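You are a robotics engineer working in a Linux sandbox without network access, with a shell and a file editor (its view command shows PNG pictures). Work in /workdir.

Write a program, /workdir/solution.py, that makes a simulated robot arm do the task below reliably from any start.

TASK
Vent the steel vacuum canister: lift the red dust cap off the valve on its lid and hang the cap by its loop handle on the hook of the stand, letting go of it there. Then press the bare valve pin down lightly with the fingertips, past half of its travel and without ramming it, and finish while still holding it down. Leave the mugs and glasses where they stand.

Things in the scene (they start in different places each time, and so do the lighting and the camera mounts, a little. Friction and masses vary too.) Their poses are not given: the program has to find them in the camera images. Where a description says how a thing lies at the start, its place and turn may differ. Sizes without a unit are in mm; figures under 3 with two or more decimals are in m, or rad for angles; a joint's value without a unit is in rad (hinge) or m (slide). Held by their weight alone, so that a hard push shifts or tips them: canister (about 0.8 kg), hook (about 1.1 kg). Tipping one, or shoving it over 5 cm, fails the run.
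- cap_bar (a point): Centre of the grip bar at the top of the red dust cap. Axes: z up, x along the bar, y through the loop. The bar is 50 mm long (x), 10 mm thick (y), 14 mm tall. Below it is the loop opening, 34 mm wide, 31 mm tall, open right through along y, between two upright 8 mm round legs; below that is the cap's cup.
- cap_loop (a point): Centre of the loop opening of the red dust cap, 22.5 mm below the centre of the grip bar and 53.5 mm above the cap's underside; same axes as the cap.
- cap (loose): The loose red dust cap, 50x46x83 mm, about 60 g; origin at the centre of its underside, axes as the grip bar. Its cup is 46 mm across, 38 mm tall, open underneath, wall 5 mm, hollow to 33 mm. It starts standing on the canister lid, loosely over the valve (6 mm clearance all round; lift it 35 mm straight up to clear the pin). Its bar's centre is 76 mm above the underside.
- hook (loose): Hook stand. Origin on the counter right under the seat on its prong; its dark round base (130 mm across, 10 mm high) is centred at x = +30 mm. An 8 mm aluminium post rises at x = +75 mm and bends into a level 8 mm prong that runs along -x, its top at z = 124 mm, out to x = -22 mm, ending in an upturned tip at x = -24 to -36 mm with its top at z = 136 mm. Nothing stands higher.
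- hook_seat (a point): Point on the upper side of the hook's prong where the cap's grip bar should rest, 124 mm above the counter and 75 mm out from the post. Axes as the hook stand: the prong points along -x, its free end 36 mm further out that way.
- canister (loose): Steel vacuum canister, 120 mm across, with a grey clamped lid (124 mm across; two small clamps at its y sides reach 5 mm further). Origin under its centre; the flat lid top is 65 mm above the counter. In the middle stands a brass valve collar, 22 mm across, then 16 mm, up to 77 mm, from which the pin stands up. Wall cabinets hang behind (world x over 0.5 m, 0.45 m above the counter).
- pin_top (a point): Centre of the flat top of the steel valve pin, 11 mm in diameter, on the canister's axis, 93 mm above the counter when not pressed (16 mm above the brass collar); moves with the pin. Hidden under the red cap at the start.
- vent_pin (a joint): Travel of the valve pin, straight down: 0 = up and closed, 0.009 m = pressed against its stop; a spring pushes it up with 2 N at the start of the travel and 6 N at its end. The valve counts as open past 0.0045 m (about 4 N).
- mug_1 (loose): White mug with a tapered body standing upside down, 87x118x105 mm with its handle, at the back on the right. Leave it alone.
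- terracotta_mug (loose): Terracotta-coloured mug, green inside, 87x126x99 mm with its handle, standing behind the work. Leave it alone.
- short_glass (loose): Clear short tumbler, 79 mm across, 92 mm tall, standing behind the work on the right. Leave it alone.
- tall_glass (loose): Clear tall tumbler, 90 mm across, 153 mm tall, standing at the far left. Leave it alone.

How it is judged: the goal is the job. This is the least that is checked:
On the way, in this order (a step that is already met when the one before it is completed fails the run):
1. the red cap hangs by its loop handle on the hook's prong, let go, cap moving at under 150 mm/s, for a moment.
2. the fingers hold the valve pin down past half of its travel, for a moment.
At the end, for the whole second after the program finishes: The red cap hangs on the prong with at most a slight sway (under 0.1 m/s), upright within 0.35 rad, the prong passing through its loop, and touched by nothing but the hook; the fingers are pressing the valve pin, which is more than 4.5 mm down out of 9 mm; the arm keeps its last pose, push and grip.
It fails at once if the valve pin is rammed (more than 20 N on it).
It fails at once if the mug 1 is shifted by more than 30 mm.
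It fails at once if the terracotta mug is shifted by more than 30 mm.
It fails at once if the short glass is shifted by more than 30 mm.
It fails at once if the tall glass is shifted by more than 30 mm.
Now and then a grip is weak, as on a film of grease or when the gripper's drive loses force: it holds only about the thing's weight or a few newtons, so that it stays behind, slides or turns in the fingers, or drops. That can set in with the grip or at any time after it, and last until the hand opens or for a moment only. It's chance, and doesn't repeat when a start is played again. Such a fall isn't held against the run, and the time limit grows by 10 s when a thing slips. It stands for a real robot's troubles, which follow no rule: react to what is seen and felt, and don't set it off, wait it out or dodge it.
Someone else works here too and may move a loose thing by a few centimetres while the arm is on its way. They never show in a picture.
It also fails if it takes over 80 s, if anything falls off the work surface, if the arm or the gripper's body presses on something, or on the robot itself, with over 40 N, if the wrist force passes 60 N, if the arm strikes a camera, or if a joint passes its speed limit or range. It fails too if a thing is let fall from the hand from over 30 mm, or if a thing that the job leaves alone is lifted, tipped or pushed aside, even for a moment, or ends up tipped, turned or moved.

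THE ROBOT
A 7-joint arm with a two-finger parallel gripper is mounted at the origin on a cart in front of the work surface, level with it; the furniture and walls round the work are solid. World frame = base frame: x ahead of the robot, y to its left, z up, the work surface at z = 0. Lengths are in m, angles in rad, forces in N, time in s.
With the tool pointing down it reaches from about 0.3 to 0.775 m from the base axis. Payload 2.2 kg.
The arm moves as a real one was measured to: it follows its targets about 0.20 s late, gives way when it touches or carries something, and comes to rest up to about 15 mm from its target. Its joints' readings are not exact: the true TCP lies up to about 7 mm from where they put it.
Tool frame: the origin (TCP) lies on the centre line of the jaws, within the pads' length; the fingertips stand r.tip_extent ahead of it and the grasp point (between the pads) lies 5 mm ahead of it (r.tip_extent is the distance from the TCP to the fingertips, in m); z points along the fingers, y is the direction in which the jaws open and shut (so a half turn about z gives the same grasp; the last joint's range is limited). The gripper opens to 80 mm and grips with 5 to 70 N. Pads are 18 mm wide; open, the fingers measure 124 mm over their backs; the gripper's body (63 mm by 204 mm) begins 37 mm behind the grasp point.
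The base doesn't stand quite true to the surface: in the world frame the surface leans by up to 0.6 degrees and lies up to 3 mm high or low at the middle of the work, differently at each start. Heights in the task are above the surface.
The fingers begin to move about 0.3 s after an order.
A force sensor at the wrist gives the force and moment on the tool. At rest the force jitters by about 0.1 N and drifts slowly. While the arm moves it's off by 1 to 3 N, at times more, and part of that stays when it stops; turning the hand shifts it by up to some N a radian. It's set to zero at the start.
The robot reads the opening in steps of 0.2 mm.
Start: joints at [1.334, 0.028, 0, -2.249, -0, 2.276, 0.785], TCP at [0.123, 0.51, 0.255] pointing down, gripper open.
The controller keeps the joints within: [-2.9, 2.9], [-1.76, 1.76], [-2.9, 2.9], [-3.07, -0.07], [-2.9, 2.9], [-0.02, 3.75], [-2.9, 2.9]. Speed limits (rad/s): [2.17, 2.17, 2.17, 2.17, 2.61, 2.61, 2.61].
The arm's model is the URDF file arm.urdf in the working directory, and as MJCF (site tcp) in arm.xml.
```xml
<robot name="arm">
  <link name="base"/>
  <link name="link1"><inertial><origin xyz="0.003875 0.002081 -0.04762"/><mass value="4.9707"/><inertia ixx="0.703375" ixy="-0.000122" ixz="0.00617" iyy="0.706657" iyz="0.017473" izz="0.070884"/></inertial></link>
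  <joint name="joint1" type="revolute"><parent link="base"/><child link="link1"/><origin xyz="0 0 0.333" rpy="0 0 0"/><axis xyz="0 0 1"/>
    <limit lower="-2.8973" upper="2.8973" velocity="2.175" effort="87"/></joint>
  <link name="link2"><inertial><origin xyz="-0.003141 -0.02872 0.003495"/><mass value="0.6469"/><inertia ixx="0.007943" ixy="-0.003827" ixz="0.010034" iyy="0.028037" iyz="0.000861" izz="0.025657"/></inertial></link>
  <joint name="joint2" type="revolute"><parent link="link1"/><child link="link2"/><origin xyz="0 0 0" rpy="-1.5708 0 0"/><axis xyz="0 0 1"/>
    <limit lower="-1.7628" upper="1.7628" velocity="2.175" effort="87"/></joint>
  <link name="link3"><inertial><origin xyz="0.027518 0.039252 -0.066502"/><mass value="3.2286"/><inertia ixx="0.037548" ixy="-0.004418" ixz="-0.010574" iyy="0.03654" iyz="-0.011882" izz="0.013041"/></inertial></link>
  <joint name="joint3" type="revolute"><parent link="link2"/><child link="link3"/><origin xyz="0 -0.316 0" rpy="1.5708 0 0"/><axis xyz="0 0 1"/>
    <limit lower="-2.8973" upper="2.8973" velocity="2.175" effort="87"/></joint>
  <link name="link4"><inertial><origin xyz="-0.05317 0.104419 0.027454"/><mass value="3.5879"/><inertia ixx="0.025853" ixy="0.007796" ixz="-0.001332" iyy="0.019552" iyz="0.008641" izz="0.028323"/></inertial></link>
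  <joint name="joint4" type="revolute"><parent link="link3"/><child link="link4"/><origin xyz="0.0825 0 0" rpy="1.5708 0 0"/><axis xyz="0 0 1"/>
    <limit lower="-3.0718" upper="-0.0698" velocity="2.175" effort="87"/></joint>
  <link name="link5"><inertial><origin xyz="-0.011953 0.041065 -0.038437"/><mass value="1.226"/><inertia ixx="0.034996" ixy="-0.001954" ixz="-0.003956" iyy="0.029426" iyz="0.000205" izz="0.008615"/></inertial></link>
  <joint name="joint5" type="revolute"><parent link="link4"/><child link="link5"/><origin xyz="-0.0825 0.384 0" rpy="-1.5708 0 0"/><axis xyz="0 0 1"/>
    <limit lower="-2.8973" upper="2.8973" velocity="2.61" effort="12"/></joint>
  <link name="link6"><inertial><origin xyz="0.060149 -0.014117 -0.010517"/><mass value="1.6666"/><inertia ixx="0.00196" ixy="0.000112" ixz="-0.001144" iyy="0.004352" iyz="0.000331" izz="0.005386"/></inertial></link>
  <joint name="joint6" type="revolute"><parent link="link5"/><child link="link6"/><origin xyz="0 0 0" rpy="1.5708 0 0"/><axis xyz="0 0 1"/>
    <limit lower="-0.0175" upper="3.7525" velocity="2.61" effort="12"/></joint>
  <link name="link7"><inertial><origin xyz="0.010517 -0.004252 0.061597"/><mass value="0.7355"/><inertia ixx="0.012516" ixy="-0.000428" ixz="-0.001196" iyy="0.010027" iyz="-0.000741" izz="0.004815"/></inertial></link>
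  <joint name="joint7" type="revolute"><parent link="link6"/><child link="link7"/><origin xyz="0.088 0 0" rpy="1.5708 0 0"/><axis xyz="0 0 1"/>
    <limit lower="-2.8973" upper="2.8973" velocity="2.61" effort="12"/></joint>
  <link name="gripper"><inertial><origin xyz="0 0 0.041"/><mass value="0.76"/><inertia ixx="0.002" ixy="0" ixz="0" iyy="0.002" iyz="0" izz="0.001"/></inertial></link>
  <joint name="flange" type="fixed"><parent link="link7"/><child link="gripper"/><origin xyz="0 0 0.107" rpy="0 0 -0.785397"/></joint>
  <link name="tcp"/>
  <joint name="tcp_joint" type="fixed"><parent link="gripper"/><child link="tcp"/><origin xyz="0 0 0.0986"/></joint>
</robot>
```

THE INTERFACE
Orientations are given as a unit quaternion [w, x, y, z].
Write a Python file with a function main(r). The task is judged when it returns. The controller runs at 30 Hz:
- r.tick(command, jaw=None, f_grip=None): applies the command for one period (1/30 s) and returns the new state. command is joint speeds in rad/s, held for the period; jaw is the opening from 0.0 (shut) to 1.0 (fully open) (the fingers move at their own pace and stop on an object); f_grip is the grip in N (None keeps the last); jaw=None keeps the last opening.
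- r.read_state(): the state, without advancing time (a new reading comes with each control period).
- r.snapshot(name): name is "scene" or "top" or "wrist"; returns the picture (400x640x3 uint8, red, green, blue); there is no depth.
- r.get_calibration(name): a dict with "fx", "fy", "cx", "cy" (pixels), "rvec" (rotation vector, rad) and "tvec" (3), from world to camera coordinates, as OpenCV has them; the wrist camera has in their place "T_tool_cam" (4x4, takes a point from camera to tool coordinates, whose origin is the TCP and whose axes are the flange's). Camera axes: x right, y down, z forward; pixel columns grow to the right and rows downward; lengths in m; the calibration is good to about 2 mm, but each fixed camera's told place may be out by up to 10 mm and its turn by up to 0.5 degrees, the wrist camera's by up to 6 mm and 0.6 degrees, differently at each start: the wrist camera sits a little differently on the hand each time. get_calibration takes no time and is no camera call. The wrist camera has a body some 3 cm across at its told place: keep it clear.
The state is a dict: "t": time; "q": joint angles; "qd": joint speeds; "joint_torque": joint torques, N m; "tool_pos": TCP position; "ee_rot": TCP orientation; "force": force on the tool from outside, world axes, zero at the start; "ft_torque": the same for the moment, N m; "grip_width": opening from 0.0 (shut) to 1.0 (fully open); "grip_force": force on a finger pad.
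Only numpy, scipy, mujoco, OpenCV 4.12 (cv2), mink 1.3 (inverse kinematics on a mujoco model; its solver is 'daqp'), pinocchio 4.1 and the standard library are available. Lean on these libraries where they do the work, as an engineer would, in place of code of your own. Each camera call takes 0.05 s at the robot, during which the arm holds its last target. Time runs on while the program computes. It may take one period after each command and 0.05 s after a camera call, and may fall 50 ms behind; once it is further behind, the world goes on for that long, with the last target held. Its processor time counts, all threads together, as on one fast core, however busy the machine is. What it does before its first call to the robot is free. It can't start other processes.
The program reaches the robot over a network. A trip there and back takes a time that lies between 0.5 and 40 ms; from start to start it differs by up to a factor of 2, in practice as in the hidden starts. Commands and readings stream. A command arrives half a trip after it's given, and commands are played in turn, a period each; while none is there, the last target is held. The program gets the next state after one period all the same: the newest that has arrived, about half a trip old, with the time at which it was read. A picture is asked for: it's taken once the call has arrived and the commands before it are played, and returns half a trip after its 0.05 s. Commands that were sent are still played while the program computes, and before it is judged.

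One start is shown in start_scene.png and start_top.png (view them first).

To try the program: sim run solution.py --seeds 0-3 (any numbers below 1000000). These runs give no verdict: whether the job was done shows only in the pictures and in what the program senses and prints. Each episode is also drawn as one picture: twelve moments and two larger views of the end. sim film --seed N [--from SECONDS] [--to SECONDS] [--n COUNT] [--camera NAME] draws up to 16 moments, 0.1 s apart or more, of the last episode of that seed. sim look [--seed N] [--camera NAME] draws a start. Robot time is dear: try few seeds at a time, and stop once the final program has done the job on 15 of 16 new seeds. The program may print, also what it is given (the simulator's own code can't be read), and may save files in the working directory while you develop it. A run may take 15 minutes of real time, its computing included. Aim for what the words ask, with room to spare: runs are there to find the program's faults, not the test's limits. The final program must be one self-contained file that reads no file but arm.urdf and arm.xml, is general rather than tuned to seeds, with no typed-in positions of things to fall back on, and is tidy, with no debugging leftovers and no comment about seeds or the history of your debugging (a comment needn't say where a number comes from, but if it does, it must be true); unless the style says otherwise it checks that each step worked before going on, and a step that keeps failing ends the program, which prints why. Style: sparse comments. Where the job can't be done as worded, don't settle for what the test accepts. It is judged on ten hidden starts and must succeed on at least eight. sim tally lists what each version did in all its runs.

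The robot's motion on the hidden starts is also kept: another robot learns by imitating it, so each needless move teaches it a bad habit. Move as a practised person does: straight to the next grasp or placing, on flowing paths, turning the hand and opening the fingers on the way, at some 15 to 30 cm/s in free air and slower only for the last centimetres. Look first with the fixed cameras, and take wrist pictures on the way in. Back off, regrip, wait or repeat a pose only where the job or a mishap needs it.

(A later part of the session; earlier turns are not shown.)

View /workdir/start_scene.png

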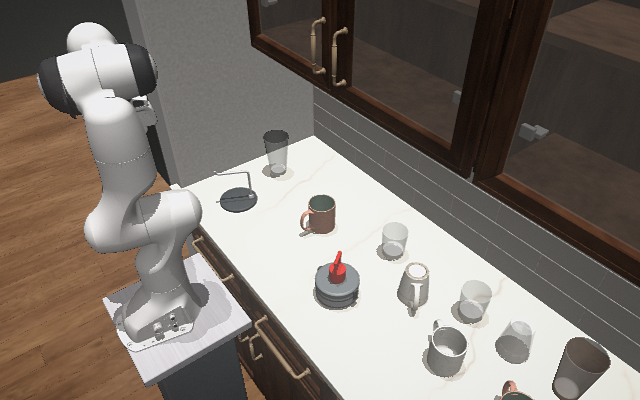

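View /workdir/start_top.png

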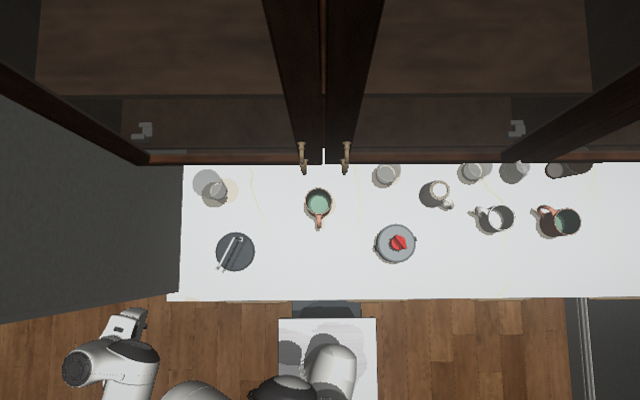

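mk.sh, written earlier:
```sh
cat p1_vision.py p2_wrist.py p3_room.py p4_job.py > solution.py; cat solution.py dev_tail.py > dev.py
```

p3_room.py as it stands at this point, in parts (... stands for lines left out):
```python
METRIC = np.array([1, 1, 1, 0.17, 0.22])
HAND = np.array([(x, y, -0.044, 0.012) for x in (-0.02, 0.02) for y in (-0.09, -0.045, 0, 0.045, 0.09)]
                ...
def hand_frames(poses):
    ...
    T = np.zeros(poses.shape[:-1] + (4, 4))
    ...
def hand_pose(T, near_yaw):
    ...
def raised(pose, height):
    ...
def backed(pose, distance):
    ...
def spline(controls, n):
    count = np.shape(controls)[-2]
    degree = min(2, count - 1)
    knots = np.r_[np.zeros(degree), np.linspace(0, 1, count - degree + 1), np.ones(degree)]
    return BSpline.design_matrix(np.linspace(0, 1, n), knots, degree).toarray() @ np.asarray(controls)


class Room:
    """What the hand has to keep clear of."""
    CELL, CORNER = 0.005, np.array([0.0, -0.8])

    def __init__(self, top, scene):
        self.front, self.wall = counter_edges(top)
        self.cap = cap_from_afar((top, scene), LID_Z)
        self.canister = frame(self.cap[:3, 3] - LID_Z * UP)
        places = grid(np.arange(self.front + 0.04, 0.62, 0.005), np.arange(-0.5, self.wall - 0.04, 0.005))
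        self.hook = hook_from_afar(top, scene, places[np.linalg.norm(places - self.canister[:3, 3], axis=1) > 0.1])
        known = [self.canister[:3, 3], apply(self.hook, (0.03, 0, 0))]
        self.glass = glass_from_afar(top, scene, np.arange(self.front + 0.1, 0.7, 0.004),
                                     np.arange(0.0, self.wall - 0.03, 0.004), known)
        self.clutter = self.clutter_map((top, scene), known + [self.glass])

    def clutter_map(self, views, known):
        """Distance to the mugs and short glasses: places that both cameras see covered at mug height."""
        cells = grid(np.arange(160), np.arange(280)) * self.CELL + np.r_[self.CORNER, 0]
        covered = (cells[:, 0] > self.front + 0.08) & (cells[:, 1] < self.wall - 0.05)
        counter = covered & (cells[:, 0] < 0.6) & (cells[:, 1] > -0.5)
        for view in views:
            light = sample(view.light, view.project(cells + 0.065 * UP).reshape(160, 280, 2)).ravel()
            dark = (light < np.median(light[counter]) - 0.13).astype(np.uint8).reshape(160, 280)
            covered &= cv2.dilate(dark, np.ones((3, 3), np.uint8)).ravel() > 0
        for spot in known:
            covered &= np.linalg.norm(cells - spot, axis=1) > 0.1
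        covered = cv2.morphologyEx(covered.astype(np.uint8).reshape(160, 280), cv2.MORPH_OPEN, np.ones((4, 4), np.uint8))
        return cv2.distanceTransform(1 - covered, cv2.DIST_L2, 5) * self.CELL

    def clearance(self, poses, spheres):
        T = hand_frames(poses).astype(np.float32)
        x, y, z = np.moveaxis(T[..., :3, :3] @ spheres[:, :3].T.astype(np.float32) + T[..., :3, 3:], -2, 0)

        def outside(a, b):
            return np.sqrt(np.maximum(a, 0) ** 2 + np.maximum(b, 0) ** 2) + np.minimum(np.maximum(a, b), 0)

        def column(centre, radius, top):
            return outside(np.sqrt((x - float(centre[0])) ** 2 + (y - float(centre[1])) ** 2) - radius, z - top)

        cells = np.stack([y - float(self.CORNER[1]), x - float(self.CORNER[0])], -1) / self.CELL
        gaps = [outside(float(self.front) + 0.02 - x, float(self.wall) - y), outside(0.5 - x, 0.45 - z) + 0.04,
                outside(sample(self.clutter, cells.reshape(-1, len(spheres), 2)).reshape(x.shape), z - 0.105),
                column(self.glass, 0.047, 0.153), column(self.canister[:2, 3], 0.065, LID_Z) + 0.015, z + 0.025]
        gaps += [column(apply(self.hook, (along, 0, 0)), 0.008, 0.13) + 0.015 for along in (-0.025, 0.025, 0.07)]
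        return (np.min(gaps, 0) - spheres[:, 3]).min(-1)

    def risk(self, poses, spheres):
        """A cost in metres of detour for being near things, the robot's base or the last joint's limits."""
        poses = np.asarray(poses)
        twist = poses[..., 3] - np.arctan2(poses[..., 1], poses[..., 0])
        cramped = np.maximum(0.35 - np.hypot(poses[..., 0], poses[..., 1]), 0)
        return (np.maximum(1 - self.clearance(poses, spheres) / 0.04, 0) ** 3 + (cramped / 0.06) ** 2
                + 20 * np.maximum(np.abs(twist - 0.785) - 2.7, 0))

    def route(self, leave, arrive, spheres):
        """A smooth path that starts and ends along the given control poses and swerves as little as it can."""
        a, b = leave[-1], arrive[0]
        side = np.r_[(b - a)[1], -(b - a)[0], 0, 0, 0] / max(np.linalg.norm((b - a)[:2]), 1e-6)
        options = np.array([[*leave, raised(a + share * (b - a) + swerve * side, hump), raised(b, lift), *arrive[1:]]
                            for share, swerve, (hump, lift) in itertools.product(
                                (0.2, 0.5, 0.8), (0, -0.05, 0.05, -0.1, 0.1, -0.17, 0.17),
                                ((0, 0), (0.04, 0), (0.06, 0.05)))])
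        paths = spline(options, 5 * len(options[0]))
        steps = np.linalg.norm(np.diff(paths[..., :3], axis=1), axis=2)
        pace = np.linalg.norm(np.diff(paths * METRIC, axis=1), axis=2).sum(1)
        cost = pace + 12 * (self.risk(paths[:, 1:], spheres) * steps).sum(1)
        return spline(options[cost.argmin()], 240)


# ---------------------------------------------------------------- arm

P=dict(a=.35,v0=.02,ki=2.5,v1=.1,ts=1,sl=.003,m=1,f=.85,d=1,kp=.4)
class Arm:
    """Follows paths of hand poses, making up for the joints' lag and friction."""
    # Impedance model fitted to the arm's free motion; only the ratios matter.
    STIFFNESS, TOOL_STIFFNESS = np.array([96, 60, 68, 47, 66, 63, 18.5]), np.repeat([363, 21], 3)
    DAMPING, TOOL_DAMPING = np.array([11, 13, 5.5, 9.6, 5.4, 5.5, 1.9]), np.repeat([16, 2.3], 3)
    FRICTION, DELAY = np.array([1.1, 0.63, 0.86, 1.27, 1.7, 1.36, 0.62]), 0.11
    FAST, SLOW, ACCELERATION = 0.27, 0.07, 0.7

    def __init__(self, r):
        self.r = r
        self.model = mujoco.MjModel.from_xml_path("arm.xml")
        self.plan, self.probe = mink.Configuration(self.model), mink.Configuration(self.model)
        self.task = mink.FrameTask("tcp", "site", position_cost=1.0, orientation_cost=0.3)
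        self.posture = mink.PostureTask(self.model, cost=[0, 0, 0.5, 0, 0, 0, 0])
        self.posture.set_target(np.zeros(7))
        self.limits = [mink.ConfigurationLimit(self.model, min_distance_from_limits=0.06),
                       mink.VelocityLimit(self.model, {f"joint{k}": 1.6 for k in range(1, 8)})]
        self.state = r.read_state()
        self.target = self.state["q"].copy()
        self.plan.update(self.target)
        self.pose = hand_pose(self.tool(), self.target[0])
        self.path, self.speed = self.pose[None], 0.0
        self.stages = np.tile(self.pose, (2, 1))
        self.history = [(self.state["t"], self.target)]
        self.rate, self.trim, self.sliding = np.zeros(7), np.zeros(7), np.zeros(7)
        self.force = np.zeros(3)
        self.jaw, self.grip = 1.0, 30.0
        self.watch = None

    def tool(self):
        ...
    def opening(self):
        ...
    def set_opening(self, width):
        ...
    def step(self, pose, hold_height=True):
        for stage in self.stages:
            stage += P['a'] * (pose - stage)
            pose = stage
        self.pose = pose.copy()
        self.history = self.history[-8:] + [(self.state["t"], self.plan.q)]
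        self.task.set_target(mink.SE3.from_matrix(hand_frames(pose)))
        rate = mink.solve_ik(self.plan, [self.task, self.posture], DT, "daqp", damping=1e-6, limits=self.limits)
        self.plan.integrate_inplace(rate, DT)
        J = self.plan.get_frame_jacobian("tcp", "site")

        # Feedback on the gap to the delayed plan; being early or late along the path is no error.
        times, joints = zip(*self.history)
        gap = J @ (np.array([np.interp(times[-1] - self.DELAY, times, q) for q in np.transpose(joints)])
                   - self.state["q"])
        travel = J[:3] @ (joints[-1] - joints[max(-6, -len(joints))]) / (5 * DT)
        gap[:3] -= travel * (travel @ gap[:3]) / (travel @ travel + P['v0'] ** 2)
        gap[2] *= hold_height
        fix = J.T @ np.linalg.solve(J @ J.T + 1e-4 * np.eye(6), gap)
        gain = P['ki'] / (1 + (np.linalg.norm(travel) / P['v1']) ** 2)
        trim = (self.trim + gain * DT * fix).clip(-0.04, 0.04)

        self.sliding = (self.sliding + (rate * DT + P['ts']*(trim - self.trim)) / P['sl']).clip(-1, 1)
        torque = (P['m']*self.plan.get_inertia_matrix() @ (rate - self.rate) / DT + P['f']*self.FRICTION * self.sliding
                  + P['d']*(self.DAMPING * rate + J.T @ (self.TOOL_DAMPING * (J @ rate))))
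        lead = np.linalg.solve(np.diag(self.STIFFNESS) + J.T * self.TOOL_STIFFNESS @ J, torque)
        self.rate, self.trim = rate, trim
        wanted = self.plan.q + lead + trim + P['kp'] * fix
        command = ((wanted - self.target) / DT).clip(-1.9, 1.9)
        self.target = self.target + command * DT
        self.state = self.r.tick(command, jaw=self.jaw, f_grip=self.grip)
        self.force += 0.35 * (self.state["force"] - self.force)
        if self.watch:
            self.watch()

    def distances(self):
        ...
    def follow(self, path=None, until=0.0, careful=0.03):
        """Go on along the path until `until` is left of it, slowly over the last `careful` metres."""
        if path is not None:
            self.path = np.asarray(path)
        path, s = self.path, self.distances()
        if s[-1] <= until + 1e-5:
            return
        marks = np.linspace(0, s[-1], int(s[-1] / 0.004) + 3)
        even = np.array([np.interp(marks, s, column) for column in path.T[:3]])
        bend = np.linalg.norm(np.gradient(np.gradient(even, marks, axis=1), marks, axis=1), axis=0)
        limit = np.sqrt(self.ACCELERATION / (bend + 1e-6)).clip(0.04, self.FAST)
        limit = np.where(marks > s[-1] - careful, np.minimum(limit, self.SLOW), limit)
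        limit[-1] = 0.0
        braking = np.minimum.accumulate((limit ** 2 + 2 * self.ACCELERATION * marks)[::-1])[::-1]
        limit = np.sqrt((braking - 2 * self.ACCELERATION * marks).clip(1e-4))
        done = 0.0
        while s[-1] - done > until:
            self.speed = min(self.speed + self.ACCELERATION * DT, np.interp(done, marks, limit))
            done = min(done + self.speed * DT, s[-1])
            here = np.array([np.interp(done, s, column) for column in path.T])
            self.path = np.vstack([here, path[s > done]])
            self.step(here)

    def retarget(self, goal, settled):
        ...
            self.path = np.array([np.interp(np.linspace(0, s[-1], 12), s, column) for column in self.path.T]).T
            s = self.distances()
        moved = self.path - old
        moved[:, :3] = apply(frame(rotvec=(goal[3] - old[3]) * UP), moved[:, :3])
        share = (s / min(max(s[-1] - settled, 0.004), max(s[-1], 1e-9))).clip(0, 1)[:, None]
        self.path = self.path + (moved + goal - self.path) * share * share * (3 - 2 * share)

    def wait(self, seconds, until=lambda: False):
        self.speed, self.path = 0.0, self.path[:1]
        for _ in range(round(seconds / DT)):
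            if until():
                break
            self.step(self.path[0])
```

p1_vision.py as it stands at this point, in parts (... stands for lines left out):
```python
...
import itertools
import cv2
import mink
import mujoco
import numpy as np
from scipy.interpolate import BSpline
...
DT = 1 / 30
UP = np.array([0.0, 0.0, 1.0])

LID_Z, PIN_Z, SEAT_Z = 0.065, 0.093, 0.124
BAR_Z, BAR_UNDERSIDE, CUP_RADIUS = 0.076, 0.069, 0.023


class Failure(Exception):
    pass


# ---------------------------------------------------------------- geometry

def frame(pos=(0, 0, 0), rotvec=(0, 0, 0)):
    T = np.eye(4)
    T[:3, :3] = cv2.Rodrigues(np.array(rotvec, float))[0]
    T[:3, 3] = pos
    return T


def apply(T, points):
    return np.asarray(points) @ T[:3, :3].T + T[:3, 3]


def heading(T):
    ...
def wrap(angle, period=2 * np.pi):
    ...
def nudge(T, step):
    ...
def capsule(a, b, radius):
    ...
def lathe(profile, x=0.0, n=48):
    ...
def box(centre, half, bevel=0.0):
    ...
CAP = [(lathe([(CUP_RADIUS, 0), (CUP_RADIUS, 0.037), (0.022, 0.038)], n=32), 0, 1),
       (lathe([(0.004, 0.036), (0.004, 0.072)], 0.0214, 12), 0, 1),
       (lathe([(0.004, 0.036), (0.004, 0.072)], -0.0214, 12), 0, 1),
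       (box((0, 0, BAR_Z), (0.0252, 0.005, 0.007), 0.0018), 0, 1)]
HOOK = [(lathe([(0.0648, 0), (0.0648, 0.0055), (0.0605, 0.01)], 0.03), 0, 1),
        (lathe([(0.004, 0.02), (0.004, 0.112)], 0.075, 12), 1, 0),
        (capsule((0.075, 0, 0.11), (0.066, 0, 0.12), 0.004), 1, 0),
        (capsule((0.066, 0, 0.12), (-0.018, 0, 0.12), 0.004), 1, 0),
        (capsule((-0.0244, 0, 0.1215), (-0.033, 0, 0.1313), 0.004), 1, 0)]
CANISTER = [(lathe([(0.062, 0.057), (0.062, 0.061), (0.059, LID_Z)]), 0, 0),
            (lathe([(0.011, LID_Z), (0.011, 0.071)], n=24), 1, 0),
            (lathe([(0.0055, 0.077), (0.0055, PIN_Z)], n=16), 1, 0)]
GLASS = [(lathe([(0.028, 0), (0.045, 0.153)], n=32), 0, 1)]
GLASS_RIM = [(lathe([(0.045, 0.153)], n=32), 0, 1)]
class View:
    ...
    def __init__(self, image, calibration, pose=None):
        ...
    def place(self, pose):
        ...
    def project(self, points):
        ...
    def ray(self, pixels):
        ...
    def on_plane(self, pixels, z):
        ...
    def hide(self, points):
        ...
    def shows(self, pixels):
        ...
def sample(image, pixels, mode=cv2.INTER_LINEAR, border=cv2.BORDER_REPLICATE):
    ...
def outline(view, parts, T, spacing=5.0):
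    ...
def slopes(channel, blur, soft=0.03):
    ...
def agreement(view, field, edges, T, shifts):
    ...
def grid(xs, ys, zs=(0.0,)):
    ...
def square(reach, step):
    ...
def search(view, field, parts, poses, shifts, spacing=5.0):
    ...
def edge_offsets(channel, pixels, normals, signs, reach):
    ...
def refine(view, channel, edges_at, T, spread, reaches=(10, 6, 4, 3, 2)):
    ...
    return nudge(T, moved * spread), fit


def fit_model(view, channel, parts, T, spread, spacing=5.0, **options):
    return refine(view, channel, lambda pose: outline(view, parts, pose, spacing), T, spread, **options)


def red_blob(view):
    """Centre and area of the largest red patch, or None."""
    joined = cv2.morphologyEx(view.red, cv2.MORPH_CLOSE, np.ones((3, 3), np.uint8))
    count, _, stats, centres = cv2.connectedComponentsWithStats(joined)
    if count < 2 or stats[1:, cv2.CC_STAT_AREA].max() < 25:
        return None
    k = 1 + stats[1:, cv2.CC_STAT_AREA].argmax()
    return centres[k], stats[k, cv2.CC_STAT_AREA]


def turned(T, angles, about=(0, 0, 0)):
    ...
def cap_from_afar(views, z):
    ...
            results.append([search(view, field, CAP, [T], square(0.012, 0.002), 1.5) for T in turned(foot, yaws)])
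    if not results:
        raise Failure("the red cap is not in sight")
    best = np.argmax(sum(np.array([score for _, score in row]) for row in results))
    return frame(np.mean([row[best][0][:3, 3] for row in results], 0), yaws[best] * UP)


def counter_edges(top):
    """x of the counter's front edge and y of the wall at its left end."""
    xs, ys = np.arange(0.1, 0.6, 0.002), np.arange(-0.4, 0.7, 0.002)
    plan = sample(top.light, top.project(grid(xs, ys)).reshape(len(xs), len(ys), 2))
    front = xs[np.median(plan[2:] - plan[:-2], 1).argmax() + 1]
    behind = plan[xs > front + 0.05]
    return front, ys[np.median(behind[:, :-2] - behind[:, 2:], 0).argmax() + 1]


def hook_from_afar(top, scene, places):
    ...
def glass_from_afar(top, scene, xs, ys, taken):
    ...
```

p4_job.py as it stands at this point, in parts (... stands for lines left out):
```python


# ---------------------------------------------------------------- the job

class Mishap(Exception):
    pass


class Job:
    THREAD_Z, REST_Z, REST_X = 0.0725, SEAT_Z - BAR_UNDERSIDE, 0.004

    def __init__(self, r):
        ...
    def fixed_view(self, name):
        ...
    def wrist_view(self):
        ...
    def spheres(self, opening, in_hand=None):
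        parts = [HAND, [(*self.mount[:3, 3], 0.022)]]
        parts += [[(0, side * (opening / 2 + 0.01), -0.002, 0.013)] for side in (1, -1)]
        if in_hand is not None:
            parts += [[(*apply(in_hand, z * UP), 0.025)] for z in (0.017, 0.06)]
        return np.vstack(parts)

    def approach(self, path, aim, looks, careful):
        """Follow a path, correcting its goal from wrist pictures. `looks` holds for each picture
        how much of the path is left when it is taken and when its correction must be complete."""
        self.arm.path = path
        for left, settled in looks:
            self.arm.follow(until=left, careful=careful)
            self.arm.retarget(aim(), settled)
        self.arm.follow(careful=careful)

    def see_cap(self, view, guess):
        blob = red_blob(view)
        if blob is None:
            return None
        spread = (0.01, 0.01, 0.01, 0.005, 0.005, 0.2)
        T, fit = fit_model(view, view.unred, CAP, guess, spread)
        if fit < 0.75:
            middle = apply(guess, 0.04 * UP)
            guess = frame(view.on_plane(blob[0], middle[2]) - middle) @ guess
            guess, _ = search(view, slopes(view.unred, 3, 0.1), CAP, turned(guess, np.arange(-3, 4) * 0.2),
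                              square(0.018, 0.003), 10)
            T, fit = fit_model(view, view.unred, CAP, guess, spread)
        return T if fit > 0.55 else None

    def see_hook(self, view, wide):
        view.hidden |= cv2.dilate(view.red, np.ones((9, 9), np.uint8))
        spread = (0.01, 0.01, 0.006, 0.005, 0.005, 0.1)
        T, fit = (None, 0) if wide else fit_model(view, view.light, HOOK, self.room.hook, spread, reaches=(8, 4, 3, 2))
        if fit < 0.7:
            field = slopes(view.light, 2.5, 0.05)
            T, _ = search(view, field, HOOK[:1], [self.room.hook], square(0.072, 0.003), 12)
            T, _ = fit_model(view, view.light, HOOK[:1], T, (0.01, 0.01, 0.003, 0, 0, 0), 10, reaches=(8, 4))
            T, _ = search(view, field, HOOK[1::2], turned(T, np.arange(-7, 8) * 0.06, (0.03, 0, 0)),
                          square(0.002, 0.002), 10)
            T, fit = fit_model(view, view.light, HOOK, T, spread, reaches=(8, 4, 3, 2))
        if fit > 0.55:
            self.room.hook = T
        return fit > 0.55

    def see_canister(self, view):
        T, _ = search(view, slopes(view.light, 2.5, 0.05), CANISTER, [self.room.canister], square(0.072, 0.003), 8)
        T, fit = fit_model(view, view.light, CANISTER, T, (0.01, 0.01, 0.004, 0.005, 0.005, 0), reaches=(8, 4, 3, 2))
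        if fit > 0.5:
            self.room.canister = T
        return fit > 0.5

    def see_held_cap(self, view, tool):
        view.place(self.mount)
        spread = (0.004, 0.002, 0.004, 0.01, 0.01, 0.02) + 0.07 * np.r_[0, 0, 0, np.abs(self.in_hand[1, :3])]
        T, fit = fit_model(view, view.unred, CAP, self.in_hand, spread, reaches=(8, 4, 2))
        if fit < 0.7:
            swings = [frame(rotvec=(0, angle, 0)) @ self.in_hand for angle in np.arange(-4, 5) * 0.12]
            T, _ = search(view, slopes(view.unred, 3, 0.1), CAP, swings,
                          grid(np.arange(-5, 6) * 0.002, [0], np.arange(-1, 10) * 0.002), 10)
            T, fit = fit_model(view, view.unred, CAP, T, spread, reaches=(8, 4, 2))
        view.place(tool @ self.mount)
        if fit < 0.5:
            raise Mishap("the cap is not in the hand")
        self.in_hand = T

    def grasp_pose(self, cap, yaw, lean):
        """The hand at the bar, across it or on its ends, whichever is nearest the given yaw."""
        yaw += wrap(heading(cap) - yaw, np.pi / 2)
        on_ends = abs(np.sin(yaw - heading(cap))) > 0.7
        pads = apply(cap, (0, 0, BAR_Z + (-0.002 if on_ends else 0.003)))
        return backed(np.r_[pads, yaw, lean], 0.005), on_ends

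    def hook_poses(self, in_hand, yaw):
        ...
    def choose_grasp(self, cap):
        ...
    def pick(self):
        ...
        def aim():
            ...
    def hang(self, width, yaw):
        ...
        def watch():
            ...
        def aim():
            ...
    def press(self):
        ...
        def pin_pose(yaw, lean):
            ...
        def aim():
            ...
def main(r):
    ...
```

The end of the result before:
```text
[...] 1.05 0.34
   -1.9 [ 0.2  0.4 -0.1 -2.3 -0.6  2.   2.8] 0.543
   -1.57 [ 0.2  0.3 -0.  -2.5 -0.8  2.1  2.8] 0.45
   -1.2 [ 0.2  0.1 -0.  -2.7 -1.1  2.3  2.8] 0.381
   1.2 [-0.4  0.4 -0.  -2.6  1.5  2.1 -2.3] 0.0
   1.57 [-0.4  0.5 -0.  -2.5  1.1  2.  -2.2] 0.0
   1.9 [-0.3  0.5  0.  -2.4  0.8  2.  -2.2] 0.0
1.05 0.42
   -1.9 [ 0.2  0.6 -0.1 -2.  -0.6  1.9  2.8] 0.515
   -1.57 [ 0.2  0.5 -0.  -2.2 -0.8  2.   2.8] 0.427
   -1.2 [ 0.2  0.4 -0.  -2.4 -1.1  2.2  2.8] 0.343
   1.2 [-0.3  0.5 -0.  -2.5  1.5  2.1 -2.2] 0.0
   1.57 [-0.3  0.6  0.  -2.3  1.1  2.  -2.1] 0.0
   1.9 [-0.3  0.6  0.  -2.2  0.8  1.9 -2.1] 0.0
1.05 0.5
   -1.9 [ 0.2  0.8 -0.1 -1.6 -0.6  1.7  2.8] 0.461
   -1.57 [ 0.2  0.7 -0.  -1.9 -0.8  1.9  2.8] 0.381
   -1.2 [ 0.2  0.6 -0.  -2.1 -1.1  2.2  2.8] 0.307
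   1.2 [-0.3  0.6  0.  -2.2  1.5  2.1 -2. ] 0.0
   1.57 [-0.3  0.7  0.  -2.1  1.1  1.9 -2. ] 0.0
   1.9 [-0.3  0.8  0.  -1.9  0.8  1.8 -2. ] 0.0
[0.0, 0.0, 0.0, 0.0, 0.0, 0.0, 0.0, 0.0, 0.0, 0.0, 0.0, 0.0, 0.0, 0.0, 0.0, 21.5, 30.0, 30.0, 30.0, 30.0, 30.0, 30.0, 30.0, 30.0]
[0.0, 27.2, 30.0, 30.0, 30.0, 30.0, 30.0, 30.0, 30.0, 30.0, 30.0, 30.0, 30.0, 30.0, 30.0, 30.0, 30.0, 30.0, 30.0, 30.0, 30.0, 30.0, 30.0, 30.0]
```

```bash
cd /workdir; python - <<'E'
s=open('p3_room.py').read()
s=s.replace("P=dict(a=.35,v0=.02,ki=2.5,v1=.1,ts=1,sl=.003,m=1,f=.85,d=1,kp=.4)\n","")
for k,v in {"P['a']":"0.42","P['v0']":"0.02","P['ki']":"2.5","P['v1']":"0.1","P['ts']*(trim - self.trim)":"trim - self.trim","P['sl']":"0.002","P['m']*":"0.6 * ","P['f']*":"0.85 * ","P['d']*(self.DAMPING * rate + J.T @ (self.TOOL_DAMPING * (J @ rate))))":"self.DAMPING * rate + J.T @ (self.TOOL_DAMPING * (J @ rate)))","P['kp']":"0.25"}.items():s=s.replace(k,v)
s=s.replace('''        self.force = np.zeros(3)
        self.jaw, self.grip = 1.0, 30.0
        self.watch = None
''','''        self.force, self.level = np.zeros(3), np.zeros(3)
        self.trail, self.bump_limit = [], self.ROUGH
        self.jaw, self.held_width = 1.0, 0.0
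''')
s=s.replace("    FAST, SLOW, ACCELERATION = 0.27, 0.07, 0.7\n","    FAST, SLOW, ACCELERATION = 0.27, 0.08, 0.7\n    GRIP, ROUGH = 30.0, 14.0\n")
s=s.replace("f_grip=self.grip","f_grip=self.GRIP")
s=s.replace('''        if self.watch:
            self.watch()
''','''        self.level += (0.08 if self.bump_limit == self.ROUGH else 0.025) * (self.force - self.level)
        if self.opening() < self.held_width - 0.005:
            self.held_width = 0.0
            raise Mishap("the cap slipped out of the fingers")
        if np.linalg.norm(self.force - self.level) > self.bump_limit:
            self.bump_limit = np.inf
            raise Bump("the hand ran into something")

    def guard(self, limit):
        """From here on, a change of force over `limit` is a bump, and `back_out` returns to here."""
        self.trail, self.bump_limit = [self.path[0]], limit
''')
s=s.replace("            self.step(here)\n","            self.trail.append(here)\n            self.step(here)\n")
s=s.replace("np.sqrt(self.ACCELERATION / (bend + 1e-6)).clip(0.04, self.FAST)","np.sqrt(1.0 / (bend + 1e-6)).clip(0.04, self.FAST)")
s=s.replace('''    def wait(self''','''    def brake(self):
        self.path = self.path[self.distances() <= self.speed ** 2 / (2 * self.ACCELERATION)]
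        self.follow(careful=0)
        self.speed = 0.0

    def back_out(self, distance=np.inf):
        self.path, self.speed = np.array([self.path[0]] + self.trail[::-1]), 0.0
        self.follow(self.path[self.distances() <= distance])
        self.level = self.force.copy()
        self.guard(self.ROUGH)

    def wait(self''')
s=s.replace("        path, s = self.path, self.distances()\n        if s[-1] <= until + 1e-5:\n            return","        path, s = self.path, self.distances()\n        if s[-1] <= until + 1e-5:\n            return")
s=s.replace("        return (np.min(gaps, 0)","        gaps.append(column(apply(self.hook, (0.03, 0, 0)), 0.065, 0.01) + 0.015)\n        return (np.min(gaps, 0)")
open('p3_room.py','w').write(s)
s=open('p1_vision.py').read()
s=s.replace('''class Failure(Exception):
    pass
''','''class Failure(Exception):
    """The job cannot go on."""


class Mishap(Exception):
    """A step went wrong and may be tried again."""


class Bump(Mishap):
    pass
''')
s=s.replace('''def red_blob(view):
    """Centre and area of the largest red patch, or None."""''','''def red_blob(view):
    """Centre of the largest red patch and its mask, or None."""''').replace("count, _, stats, centres","count, labels, stats, centres").replace(".max() < 25:",".max() < 60:").replace("return centres[k], stats[k, cv2.CC_STAT_AREA]","return centres[k], (labels == k).astype(np.uint8)")
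s=s.replace('''def counter_edges''','''def overlap(view, mask, T):
    """Share of agreement between the cap's silhouette and a mask, and the silhouette's moments."""
    drawn = np.zeros_like(mask)
    for vertices, _, _ in CAP:
        cv2.fillConvexPoly(drawn, cv2.convexHull(view.project(apply(T, vertices)).round().astype(np.int32)), 1)
    drawn &= 1 - view.hidden
    return cv2.countNonZero(drawn & mask) / cv2.countNonZero(drawn | mask), cv2.moments(drawn, True)


def cap_in_any_pose(view):
    """The cap standing, perched aslant or lying, from one close picture; None if nothing fits."""
    blob = red_blob(view)
    if blob is None:
        return None
    centre, mask = blob
    eye, area = view.pose[:3, 3], cv2.countNonZero(mask)
    rests = [(0, 0)] + [(0.5, roll) for roll in (0, 0.8, 1.6, 2.4)] + [(1.95, np.pi / 2)]
    rests += [(np.pi / 2, np.pi / 2 + roll) for roll in (-1, -0.5, 0, 0.5, 1)]
    candidates = []
    for (tilt, roll), yaw in itertools.product(rests, np.radians(np.arange(0, 360, 20))):
        turn = frame(rotvec=yaw * UP) @ frame(rotvec=(0, tilt, 0)) @ frame(rotvec=roll * UP) @ frame(-0.035 * UP)
        moments = overlap(view, mask, frame(eye + 0.22 * view.ray(centre)) @ turn)[1]
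        if moments["m00"] > 0:
            scale = np.sqrt(moments["m00"] / area)
            offset = (np.array([moments["m10"], moments["m01"]]) / moments["m00"] - centre) / scale
            T = frame(eye + 0.22 * scale * view.ray(centre - offset)) @ turn
            candidates.append((overlap(view, mask, T)[0], T))
    fits = [fit_model(view, view.unred, CAP, T, (0.01, 0.01, 0.015, 0.1, 0.1, 0.3))[0]
            for _, T in sorted(candidates, key=lambda candidate: -candidate[0])[:8]]
    scores = [overlap(view, mask, T)[0] for T in fits]
    return fits[np.argmax(scores)] if max(scores, default=0) > 0.7 else None


def counter_edges''')
open('p1_vision.py','w').write(s)

s=open('p4_job.py').read()
a=s.index('class Mishap');b=s.index('class Job');s=s[:a]+s[b:]
a=s.index('    def approach');b=s.index('    def see_cap');s=s[:a]+s[b:]
s=s.replace('''        spread = (0.01, 0.01, 0.01, 0.005, 0.005, 0.2)
        T, fit = fit_model(view, view.unred, CAP, guess, spread)
        if fit < 0.75:''','''        spread = (0.01, 0.01, 0.01, sway, sway, 0.2)
        T, fit = fit_model(view, view.unred, CAP, guess, spread)
        if fit < 0.75:''').replace("def see_cap(self, view, guess):","def see_cap(self, view, guess, sway=0.005):")
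s=s.replace('''                              square(0.018, 0.003), 10)
            T, fit = fit_model(view, view.unred, CAP, guess, spread)
        return T if fit > 0.55''','''                              square(0.018, 0.003), 10)
            T, fit = max((T, fit), fit_model(view, view.unred, CAP, guess, spread), key=lambda result: result[1])
        return T if fit > 0.5''')
s=s.replace("        if fit < 0.7:\n            swings","        if fit < 0.6:\n            swings")
s=s.replace('''        if fit < 0.5:
            raise Mishap("the cap is not in the hand")
        self.in_hand = T
''','''        if fit < 0.4:
            raise Mishap("the cap is not in the hand")
        self.in_hand = T
''')
s=s.replace("return fit > 0.5\n","return fit > 0.45\n").replace("        if fit > 0.5:\n            self.room.canister","        if fit > 0.45:\n            self.room.canister")
a=s.index('    def grasp_pose')
s=s[:a]+'''    def approach(self, aim, looks, careful, limit):
        """Follow the arm's path, correcting its goal from wrist pictures. `looks` holds for each picture
        how much of the path is left when it is taken and when its correction must be complete."""
        for k, (left, settled) in enumerate(looks):
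            self.arm.follow(until=left, careful=careful)
            if k == 0:
                self.arm.guard(limit)
            goal = aim()
            if goal is not None:
                self.arm.retarget(goal, settled)
            elif k > 0:
                raise Bump("the wrist camera lost sight of the goal")

    def close_on(self, width):
        arm = self.arm
        arm.follow(careful=0.035)
        arm.guard(arm.ROUGH)
        arm.set_opening(0)
        arm.wait(2.0, lambda: arm.state["grip_force"] > 0.6 * arm.GRIP or arm.opening() < width - 0.005)
        if abs(arm.opening() - width) > 0.004:
            raise Mishap("the fingers did not close on the cap")
        arm.held_width = width
        self.in_hand = np.linalg.inv(arm.tool()) @ self.room.cap
        self.in_hand[1, 3] = -0.05 * self.in_hand[1, 2]

    def let_go(self):
        arm = self.arm
        width, arm.held_width = arm.opening(), 0.0
        arm.set_opening(width + (0.022 if width > 0.03 else 0.009))
        arm.wait(1.2, lambda: arm.opening() > width + 0.005)

    def aim_at_cap(self, pose_for, sway):
        cap = self.see_cap(self.wrist_view()[0], self.room.cap, sway)
        if cap is not None:
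            self.room.cap = cap
            return pose_for(cap)

    def grasp_pose(self, cap, yaw, lean):
        """The hand at the bar, across it or on its ends, whichever is nearest the given yaw."""
        yaw += wrap(heading(cap) - yaw, np.pi / 2)
        on_ends = abs(np.sin(yaw - heading(cap))) > 0.7
        pads = apply(cap, (0, 0, BAR_Z + (-0.002 if on_ends else 0.003)))
        return backed(np.r_[pads, yaw, lean], 0.005), on_ends

    def hook_poses(self, in_hand, yaw):
        """Control poses that bring the loop before the prong, over its tip and down on the seat."""
        hook = self.room.hook
        options = [hand_pose(hook @ frame(rotvec=turn * UP) @ np.linalg.inv(in_hand), yaw)
                   for turn in (np.pi / 2, -np.pi / 2)]
        base = min(options, key=lambda pose: abs(pose[3] - yaw))
        bar = np.linalg.inv(hook) @ hand_frames(base) @ in_hand @ (0, 0, BAR_UNDERSIDE, 1)
        stations = [(-0.09, 0.175), (-0.087, 0.08), (-0.068, self.THREAD_Z), (-0.015, self.THREAD_Z),
                    (self.REST_X, self.THREAD_Z), (self.REST_X, self.REST_Z)]
        return [base + np.r_[hook[:3, :3] @ ((x, 0, z + BAR_UNDERSIDE) - bar[:3]), 0, 0] for x, z in stations]

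    def choose_grasp(self, cap):
        """The grasp, and the hand's yaw at the hook, with most room and least turning."""
        room, start, best = self.room, self.arm.path[0], (np.inf,)
        toward_wall = np.array([0, 0.02, 0, 0, 0])
        for quarter, lean in itertools.product(range(-3, 5), (0.0, 0.15, 0.3)):
            yaw = heading(cap) + quarter * np.pi / 2
            slant = hand_frames((0, 0, 0, yaw, 0))[:3, :2].T @ cap[:3, 2]
            grasp, on_ends = self.grasp_pose(cap, yaw, lean - 0.7 * slant[0])
            in_hand = np.linalg.inv(hand_frames(grasp)) @ cap
            here = room.risk([grasp, grasp + toward_wall], self.spheres(0.078 if on_ends else 0.045)).mean()
            for turn in ((0,) if on_ends else (np.pi / 2, -np.pi / 2)):
                yaw = heading(room.hook) + turn
                poses = np.array(self.hook_poses(in_hand, yaw)[1:])
                there = room.risk([poses, poses + toward_wall], self.spheres(0.06 if on_ends else 0.018))
                cost = (here + there.max(1).mean() + 0.5 * lean + abs(slant[1])
                        + 0.1 * (abs(grasp[3] - start[3]) + abs(yaw - grasp[3])))
                if cost < best[0]:
                    best = cost, grasp, on_ends, yaw
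        return best[1:]

    def need_room(self, pose, opening):
        if self.room.clearance(pose[None], self.spheres(opening))[0] < -0.01:
            raise Failure("there is no room for the hand where the cap is")

    def pick(self):
        arm, room = self.arm, self.room
        grasp, on_ends, hook_yaw = self.choose_grasp(room.cap)
        opening, width = (0.078, 0.05) if on_ends else (0.045, 0.01)
        self.need_room(grasp, opening)
        arm.set_opening(opening)
        near = np.linalg.norm((arm.path[0] - grasp)[:2]) < 0.04
        over = np.clip(arm.path[0][2] - grasp[2] - 0.02, 0.06, 0.1) if near else 0.1
        arm.path = room.route([arm.path[0]], [raised(grasp, h) for h in (over, 0.005, 0)], self.spheres(opening))
        self.approach(lambda: self.aim_at_cap(lambda cap: self.grasp_pose(cap, *grasp[3:])[0], 0.005),
                      [(0.1, 0.045), (0.043, 0.027)], 0.035, 7.0)
        self.close_on(width)
        if abs(room.cap[2, 3] - LID_Z) < 0.012 and np.linalg.norm((room.cap - room.canister)[:2, 3]) < 0.07:
            room.canister = frame(room.cap[:3, 3] - LID_Z * UP)
        return hook_yaw

    def on_prong(self, cap, play):
        """Whether the prong passes through the loop, at most `play` below the bar."""
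        relative = np.linalg.inv(self.room.hook) @ cap
        x, y, z = apply(relative, BAR_UNDERSIDE * UP)
        return -0.03 < x < 0.06 and abs(y) < 0.016 and -0.007 < z - SEAT_Z < play and relative[2, 2] > 0.94

    def thread(self, yaw):
        arm = self.arm

        def aim():
            view, tool = self.wrist_view()
            self.see_held_cap(view, tool)
            left = arm.distances()[-1]
            if not self.see_hook(view, wide=left > 0.16):
                return None
            if left < 0.02 and not self.on_prong(tool @ self.in_hand, 0.028):
                raise Bump("the prong is not in the loop")
            return self.hook_poses(self.in_hand, yaw)[-1]

        self.approach(aim, [(0.2, 0.13), (0.125, 0.085), (0.075, 0.062), (0.012, 0.003)], 0.09, 5.0)
        arm.guard(arm.ROUGH)
        arm.follow(careful=0.09)

    def hang(self, yaw):
        arm, room = self.arm, self.room
        lift = [raised(arm.path[0], h) for h in (0, 0.002, max(0.09, 0.21 - arm.path[0][2]))]
        arm.path = room.route(lift, self.hook_poses(self.in_hand, yaw), self.spheres(arm.opening(), self.in_hand))
        for _ in range(3):
            try:
                self.thread(yaw)
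                break
            except Bump as bump:
                print(f"{bump}; backing out")
                arm.back_out(0.2)
                arm.path = spline([arm.path[0], *self.hook_poses(self.in_hand, yaw)], 160)
        else:
            raise Failure("the loop would not go on the prong")
        self.let_go()
        room.cap = arm.tool() @ self.in_hand

    def leave_hook(self):
        """Set off for the valve, and see on the way up that the cap stays hanging."""
        arm, room = self.arm, self.room
        start, spheres = arm.path[0], self.spheres(0)
        options = np.array([self.pin_pose(start[3] + turn, lean)
                            for turn in np.arange(-12, 13) * 0.15 for lean in (0, 0.2)])
        cost = (room.risk(options - (0, 0, 0.009, 0, 0), spheres[:-2])
                + 0.1 * np.abs(options[:, 3] - start[3]) + options[:, 4])
        goal = options[cost.argmin()]
        lift = [raised(start, h) for h in (0, 0.002, max(0.21 - start[2], 0.01))]
        arm.path = room.route(lift, [raised(goal, h) for h in (0.1, 0.005, 0)], spheres)
        if start[2] < 0.18:
            arm.follow(until=arm.distances()[-1] - 0.07)
            cap = self.see_cap(self.wrist_view()[0], room.cap, 0.05)
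            if cap is None or not self.on_prong(cap, 0.012):
                raise Mishap("the cap did not stay on the hook")
        arm.set_opening(0)

    def find_cap(self):
        """Look for the cap wherever it has come to rest."""
        arm = self.arm
        arm.held_width = 0.0
        arm.brake()
        if arm.opening() > 0.003:
            self.let_go()
        here = arm.path[0]
        up = backed(here, 0.04 * (here[2] < 0.15))
        arm.follow(spline([here, up, np.r_[up[:2], max(up[2], 0.21), up[3], 0]], 60), careful=0)
        arm.set_opening(0.078)
        arm.wait(0.4)
        for _ in range(4):
            wrist = self.wrist_view()[0]
            blob = red_blob(wrist)
            if blob is not None and (np.abs(blob[0] - (320, 180)) < (190, 100)).all():
                cap = cap_in_any_pose(wrist)
                if cap is not None:
                    return cap
            A, b = np.diag([0, 0, 0.02]), 0.02 * 0.04 * UP
            for view in (wrist, self.fixed_view("top"), self.fixed_view("scene")):
                blob = red_blob(view)
                if blob is not None:
                    d = view.ray(blob[0])
                    across = np.eye(3) - np.outer(d, d) / (d @ d)
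                    A, b = A + across, b + across @ view.pose[:3, 3]
            here = arm.path[0]
            if A[0, 0] > 0:
                spot = np.linalg.solve(A, b)
                if spot[2] < -0.05 or not 0.26 < np.hypot(*spot[:2]) < 0.7:
                    raise Failure("the cap fell out of reach")
            else:
                spot = np.array([0.36, here[1] - 0.18 * np.sign(here[1]), 0])
            options = np.array([(*spot[:2], max(spot[2] + 0.14, 0.2), here[3] + turn, 0) for turn in np.arange(-3, 4) * 0.5])
            cost = self.room.risk(options, self.spheres(0.078)) + 0.05 * np.abs(options[:, 3] - here[3])
            arm.follow(self.room.route([here], [options[cost.argmin()]] * 2, self.spheres(0.078)), careful=0)
            arm.wait(0.2)
        raise Failure("the cap cannot be found")

    def stand_up(self):
        """Take the lying cap by its cup and set it upright. Where the hand cannot lean over it,
        lay it down in the open instead."""
        arm, room = self.arm, self.room

        def cup_pose(cap, yaw, lean):
            yaw += wrap(np.arctan2(cap[1, 2], cap[0, 2]) - yaw, np.pi)
            return backed(np.r_[apply(cap, 0.019 * UP) + 0.002 * UP, yaw, lean], 0.005)

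        here, spheres = arm.path[0], self.spheres(0.078)
        bar = np.arctan2(room.cap[1, 2], room.cap[0, 2])
        options = np.array([cup_pose(room.cap, bar + half * np.pi, lean) for half in range(-2, 3)
                            for lean in ((0,) if half % 2 else (0, -0.35, -0.55))])
        twist = options[:, 3] - np.arctan2(options[:, 1], options[:, 0])
        cost = (room.risk(options, spheres) + 1.2 * options[:, 4] + 9 * ((options[:, 4] < 0) & (twist > 2.5))
                + 0.03 * np.abs(options[:, 3] - here[3]))
        grasp = options[cost.argmin()]
        self.need_room(grasp, 0.078)
        over = np.r_[backed(grasp, 0.1)[:2], 0.18, grasp[3], 0]
        arm.path = room.route([here], [over, *(backed(grasp, d) for d in (0.09, 0.005, 0))], spheres)
        self.approach(lambda: self.aim_at_cap(lambda cap: cup_pose(cap, *grasp[3:]), 0.1),
                      [(0.1, 0.05), (0.06, 0.035)], 0.04, 8.0)
        self.close_on(2 * CUP_RADIUS)

        lean = 1.05 if grasp[4] < 0 else 0.0
        turn = 1.7 if np.cos(grasp[3] - bar) > 0 else 1.7 - np.pi
        held = apply(hand_frames((0, 0, 0, 0, lean)) @ self.in_hand, np.vstack([part[0] for part in CAP]))
        spots = grid(np.arange(room.front + 0.11, 0.47, 0.02), np.arange(-0.3, 0.31, 0.02), [0.002 - held[:, 2].min()])
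        options = np.array([(*spot, np.arctan2(spot[1], spot[0]) + turn + extra, lean)
                            for spot in spots for extra in (-0.3, 0, 0.3)])
        spheres = np.vstack([self.spheres(0.078, self.in_hand), (0, 0, 0, 0.03)])
        leaning = options * (1, 1, 1, 1, 0) + (0, 0, 0.02, 0, 0)
        cost = (room.risk(raised(options, 0.015), spheres) + room.risk(leaning, spheres)
                + 0.3 * np.linalg.norm(options[:, :2] - grasp[:2], axis=1))
        goal = options[cost.argmin()]
        start = arm.path[0]
        lift = [start, raised(start, 0.05), np.r_[start[:2], 0.17, start[3], 0]]
        arm.follow(room.route(lift, [np.r_[goal[:2], 0.17, goal[3], 0], raised(goal, 0.09), raised(goal, 0.02), goal],
                              spheres))
        arm.wait(0.15)

    def pin_pose(self, yaw, lean):
        return backed(np.r_[apply(self.room.canister, PIN_Z * UP), yaw, lean], self.r.tip_extent)

    def push_pin(self):
        """Come down on the pin and push until the spring's force and the travel both say it is open."""
        arm = self.arm
        turn = arm.path[-1][3:]
        self.approach(lambda: self.pin_pose(*turn) if self.see_canister(self.wrist_view()[0]) else None,
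                      [(0.1, 0.045), (0.04, 0.018)], 0.03, 10.0)
        touch = arm.path[-1]
        arm.follow(until=0.012)
        pose, free = arm.path[0], [arm.level[2]] * 2
        arm.path = touch[None]
        for _ in range(150):
            depth = touch[2] - arm.state["tool_pos"][2]
            if depth < -0.004:
                free.append(arm.state["force"][2])
            push = arm.force[2] - np.mean(free[-10:])
            if push > 8.5 or (push > 5.8 and depth > 0.006) or depth > 0.014:
                break
            pose = np.r_[touch[:2], pose[2] - DT * np.clip(0.008 * (7 - push), 0.008, 0.035), touch[3:]]
            arm.step(pose, hold_height=depth < -0.004)
        for _ in range(12):
            arm.step(pose, hold_height=False)
        arm.path = pose[None]
        depth, push = touch[2] - arm.state["tool_pos"][2], arm.force[2] - np.mean(free[-10:])
        if push < 4.5 or not 0.005 < depth < 0.0135:
            raise Mishap(f"the pin is not held down ({push:.1f} N at {1000 * depth:.1f} mm)")
        print(f"valve held open: {push:.1f} N, about {1000 * depth:.1f} mm down")

    def hang_cap(self):
        for attempt in range(7):
            try:
                if attempt:
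                    self.room.cap = self.find_cap()
                if self.arm.state["t"] > 70:
                    break
                if self.room.cap[2, 2] < 0.6:
                    self.stand_up()
                    continue
                if not self.on_prong(self.room.cap, 0.012):
                    self.hang(self.pick())
                return self.leave_hook()
            except Mishap as mishap:
                print(f"{mishap}; looking again")
                if isinstance(mishap, Bump):
                    self.arm.back_out(0.05)
                self.arm.guard(self.arm.ROUGH)
        raise Failure("the cap could not be hung on the hook")

    def vent(self):
        arm = self.arm
        for _ in range(3):
            try:
                return self.push_pin()
            except Mishap as mishap:
                print(f"{mishap}; rising to look again")
                goal = self.pin_pose(*arm.path[-1][3:])
                arm.speed, arm.bump_limit = 0.0, np.inf
                arm.follow([arm.path[0], np.r_[arm.path[0][:2], goal[2] + 0.1, arm.path[0][3:]]], careful=0)
                arm.path = spline([arm.path[0], *(raised(goal, h) for h in (0.1, 0.005, 0))], 120)
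        raise Failure("the valve pin could not be pressed")


def main(r):
    try:
        job = Job(r)
        job.hang_cap()
        job.vent()
    except (Failure, Mishap) as reason:
        print(f"Stopped: {reason}")
'''
open('p4_job.py','w').write(s)
E
sh mk.sh; python t7.py | cut -c1-130;  sim run dev.py --seeds 1,2,16,17
```

```text
0 [0.572 0.398] [0.4  0.26 0.14 1.57 0.  ] True -0.56 clear 0.058 0.033 zmax 0.254 0.251 [0.347 0.019 0.003 0.005]
1 [0.592 0.284] [ 0.43 -0.2   0.14  1.57  0.  ] True -0.42 clear 0.023 0.035 zmax 0.254 0.243 [0.322 0.019 0.004 0.005]
2 [0.568 0.344] [ 0.46 -0.21  0.14  2.2   0.  ] True -0.07 clear 0.028 0.035 zmax 0.254 0.247 [0.32  0.019 0.003 0.005]
3 [0.582 0.392] [0.43 0.18 0.14 1.57 0.  ] True 0.28 clear 0.025 0.035 zmax 0.254 0.243 [0.306 0.019 0.003 0.005]
4 [0.56  0.342] [ 0.3  -0.29  0.14  1.36  0.  ] True -0.56 clear 0.083 0.035 zmax 0.254 0.247 [0.315 0.02  0.003 0.005]
5 [0.586 0.344] [0.42 0.18 0.14 1.15 0.  ] True -0.42 clear 0.056 0.035 zmax 0.254 0.243 [0.312 0.02  0.003 0.005]
6 [0.568 0.304] [0.42 0.35 0.14 0.94 0.  ] True -0.21 clear 0.027 0.035 zmax 0.254 0.243 [0.316 0.02  0.003 0.005]
7 [0.604 0.37 ] [ 0.36 -0.23  0.14  1.15  0.  ] True 0.49 clear 0.038 0.035 zmax 0.254 0.243 [0.313 0.019 0.003 0.005]
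8 [0.556 0.332] [ 0.44 -0.28  0.14  0.84  0.  ] True 0.42 clear 0.034 0.035 zmax 0.254 0.251 [0.317 0.02  0.003 0.005]
9 [0.57  0.328] [0.39 0.33 0.14 1.78 0.  ] True -0.14 clear 0.041 0.035 zmax 0.254 0.243 [0.309 0.019 0.003 0.005]
10 [0.602 0.342] [0.38 0.2  0.14 1.57 0.  ] True 0.42 clear 0.027 0.035 zmax 0.254 0.247 [0.304 0.019 0.003 0.005]
11 [0.548 0.33 ] [0.29 0.33 0.14 1.47 0.  ] True -0.42 clear 0.044 0.035 zmax 0.254 0.247 [0.308 0.019 0.003 0.005]
12 [0.584 0.342] [ 0.46 -0.38  0.14  1.15  0.  ] True -0.42 clear 0.013 0.035 zmax 0.254 0.247 [0.309 0.019 0.003 0.005]
13 [0.588 0.348] [ 0.39 -0.31  0.14  0.84  0.  ] True -0.56 clear 0.033 0.035 zmax 0.254 0.247 [0.302 0.019 0.003 0.005]
14 [0.596 0.34 ] [ 0.34 -0.3   0.14  2.09  0.  ] True 0.28 clear 0.076 0.035 zmax 0.254 0.243 [0.303 0.019 0.003 0.005]
15 [0.58  0.366] [0.36 0.23 0.14 1.05 0.  ] True -0.14 clear 0.023 0.035 zmax 0.254 0.247 [0.306 0.019 0.003 0.005]
16 [0.416 0.186] [ 0.38 -0.39  0.15  2.62  0.  ] False 1.99 clear 0.039 0.017 zmax 0.254 0.305 [0.31  0.019 0.003 0.005]
17 [0.582 0.368] [0.46 0.26 0.14 0.94 0.  ] True 0.14 clear 0.023 0.035 zmax 0.254 0.247 [0.315 0.019 0.003 0.005]
18 [0.476 0.214] [ 0.42 -0.22  0.15  0.    0.3 ] False 1.64 clear 0.088 0.034 zmax 0.254 0.248 [0.311 0.019 0.003 0.005]
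19 [0.544 0.314] [ 0.46 -0.21  0.14  1.47  0.  ] True 0.07 clear 0.023 0.035 zmax 0.254 0.247 [0.301 0.019 0.003 0.005]
seed 1: ran (16.46 s, 0.28 s of it while the program computed)
  peaks (forces smoothed over 0.04 s; joint_speed as a share of its limit): {'wrist_N': 9.65, 'joint_speed': 0.57}
  printed:
    valve held open: 7.4 N, about 8.9 mm down
    tag 0.482_0.007
seed 2: ran (14.37 s, 0.34 s of it while the program computed)
  peaks (forces smoothed over 0.04 s; joint_speed as a share of its limit): {'wrist_N': 11.41, 'joint_speed': 0.39}; upsets: ['hook was moved 19 mm at 6.8 s']
  printed:
    valve held open: 8.1 N, about 8.5 mm down
    tag 0.506_0.015
seed 16: ran (17.92 s, 0.26 s of it while the program computed)
  peaks (forces smoothed over 0.04 s; joint_speed as a share of its limit): {'wrist_N': 10.28, 'joint_speed': 0.43}; upsets: ['hook was moved 20 mm at 9.0 s']
  printed:
    valve held open: 7.0 N, about 10.4 mm down
    tag 0.494_-0.003
seed 17: ran (14.33 s, 0.28 s of it while the program computed)
  peaks (forces smoothed over 0.04 s; joint_speed as a share of its limit): {'wrist_N': 10.53, 'joint_speed': 0.37}
  printed:
    valve held open: 7.6 N, about 9.2 mm down
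    tag 0.483_0.015
seed 1 drawn, picture: /workdir/pics/film_28_1.png
seed 2 drawn, picture: /workdir/pics/film_28_2.png
seed 16 drawn, picture: /workdir/pics/film_28_16.png
seed 17 drawn, picture: /workdir/pics/film_28_17.png
4 run
```

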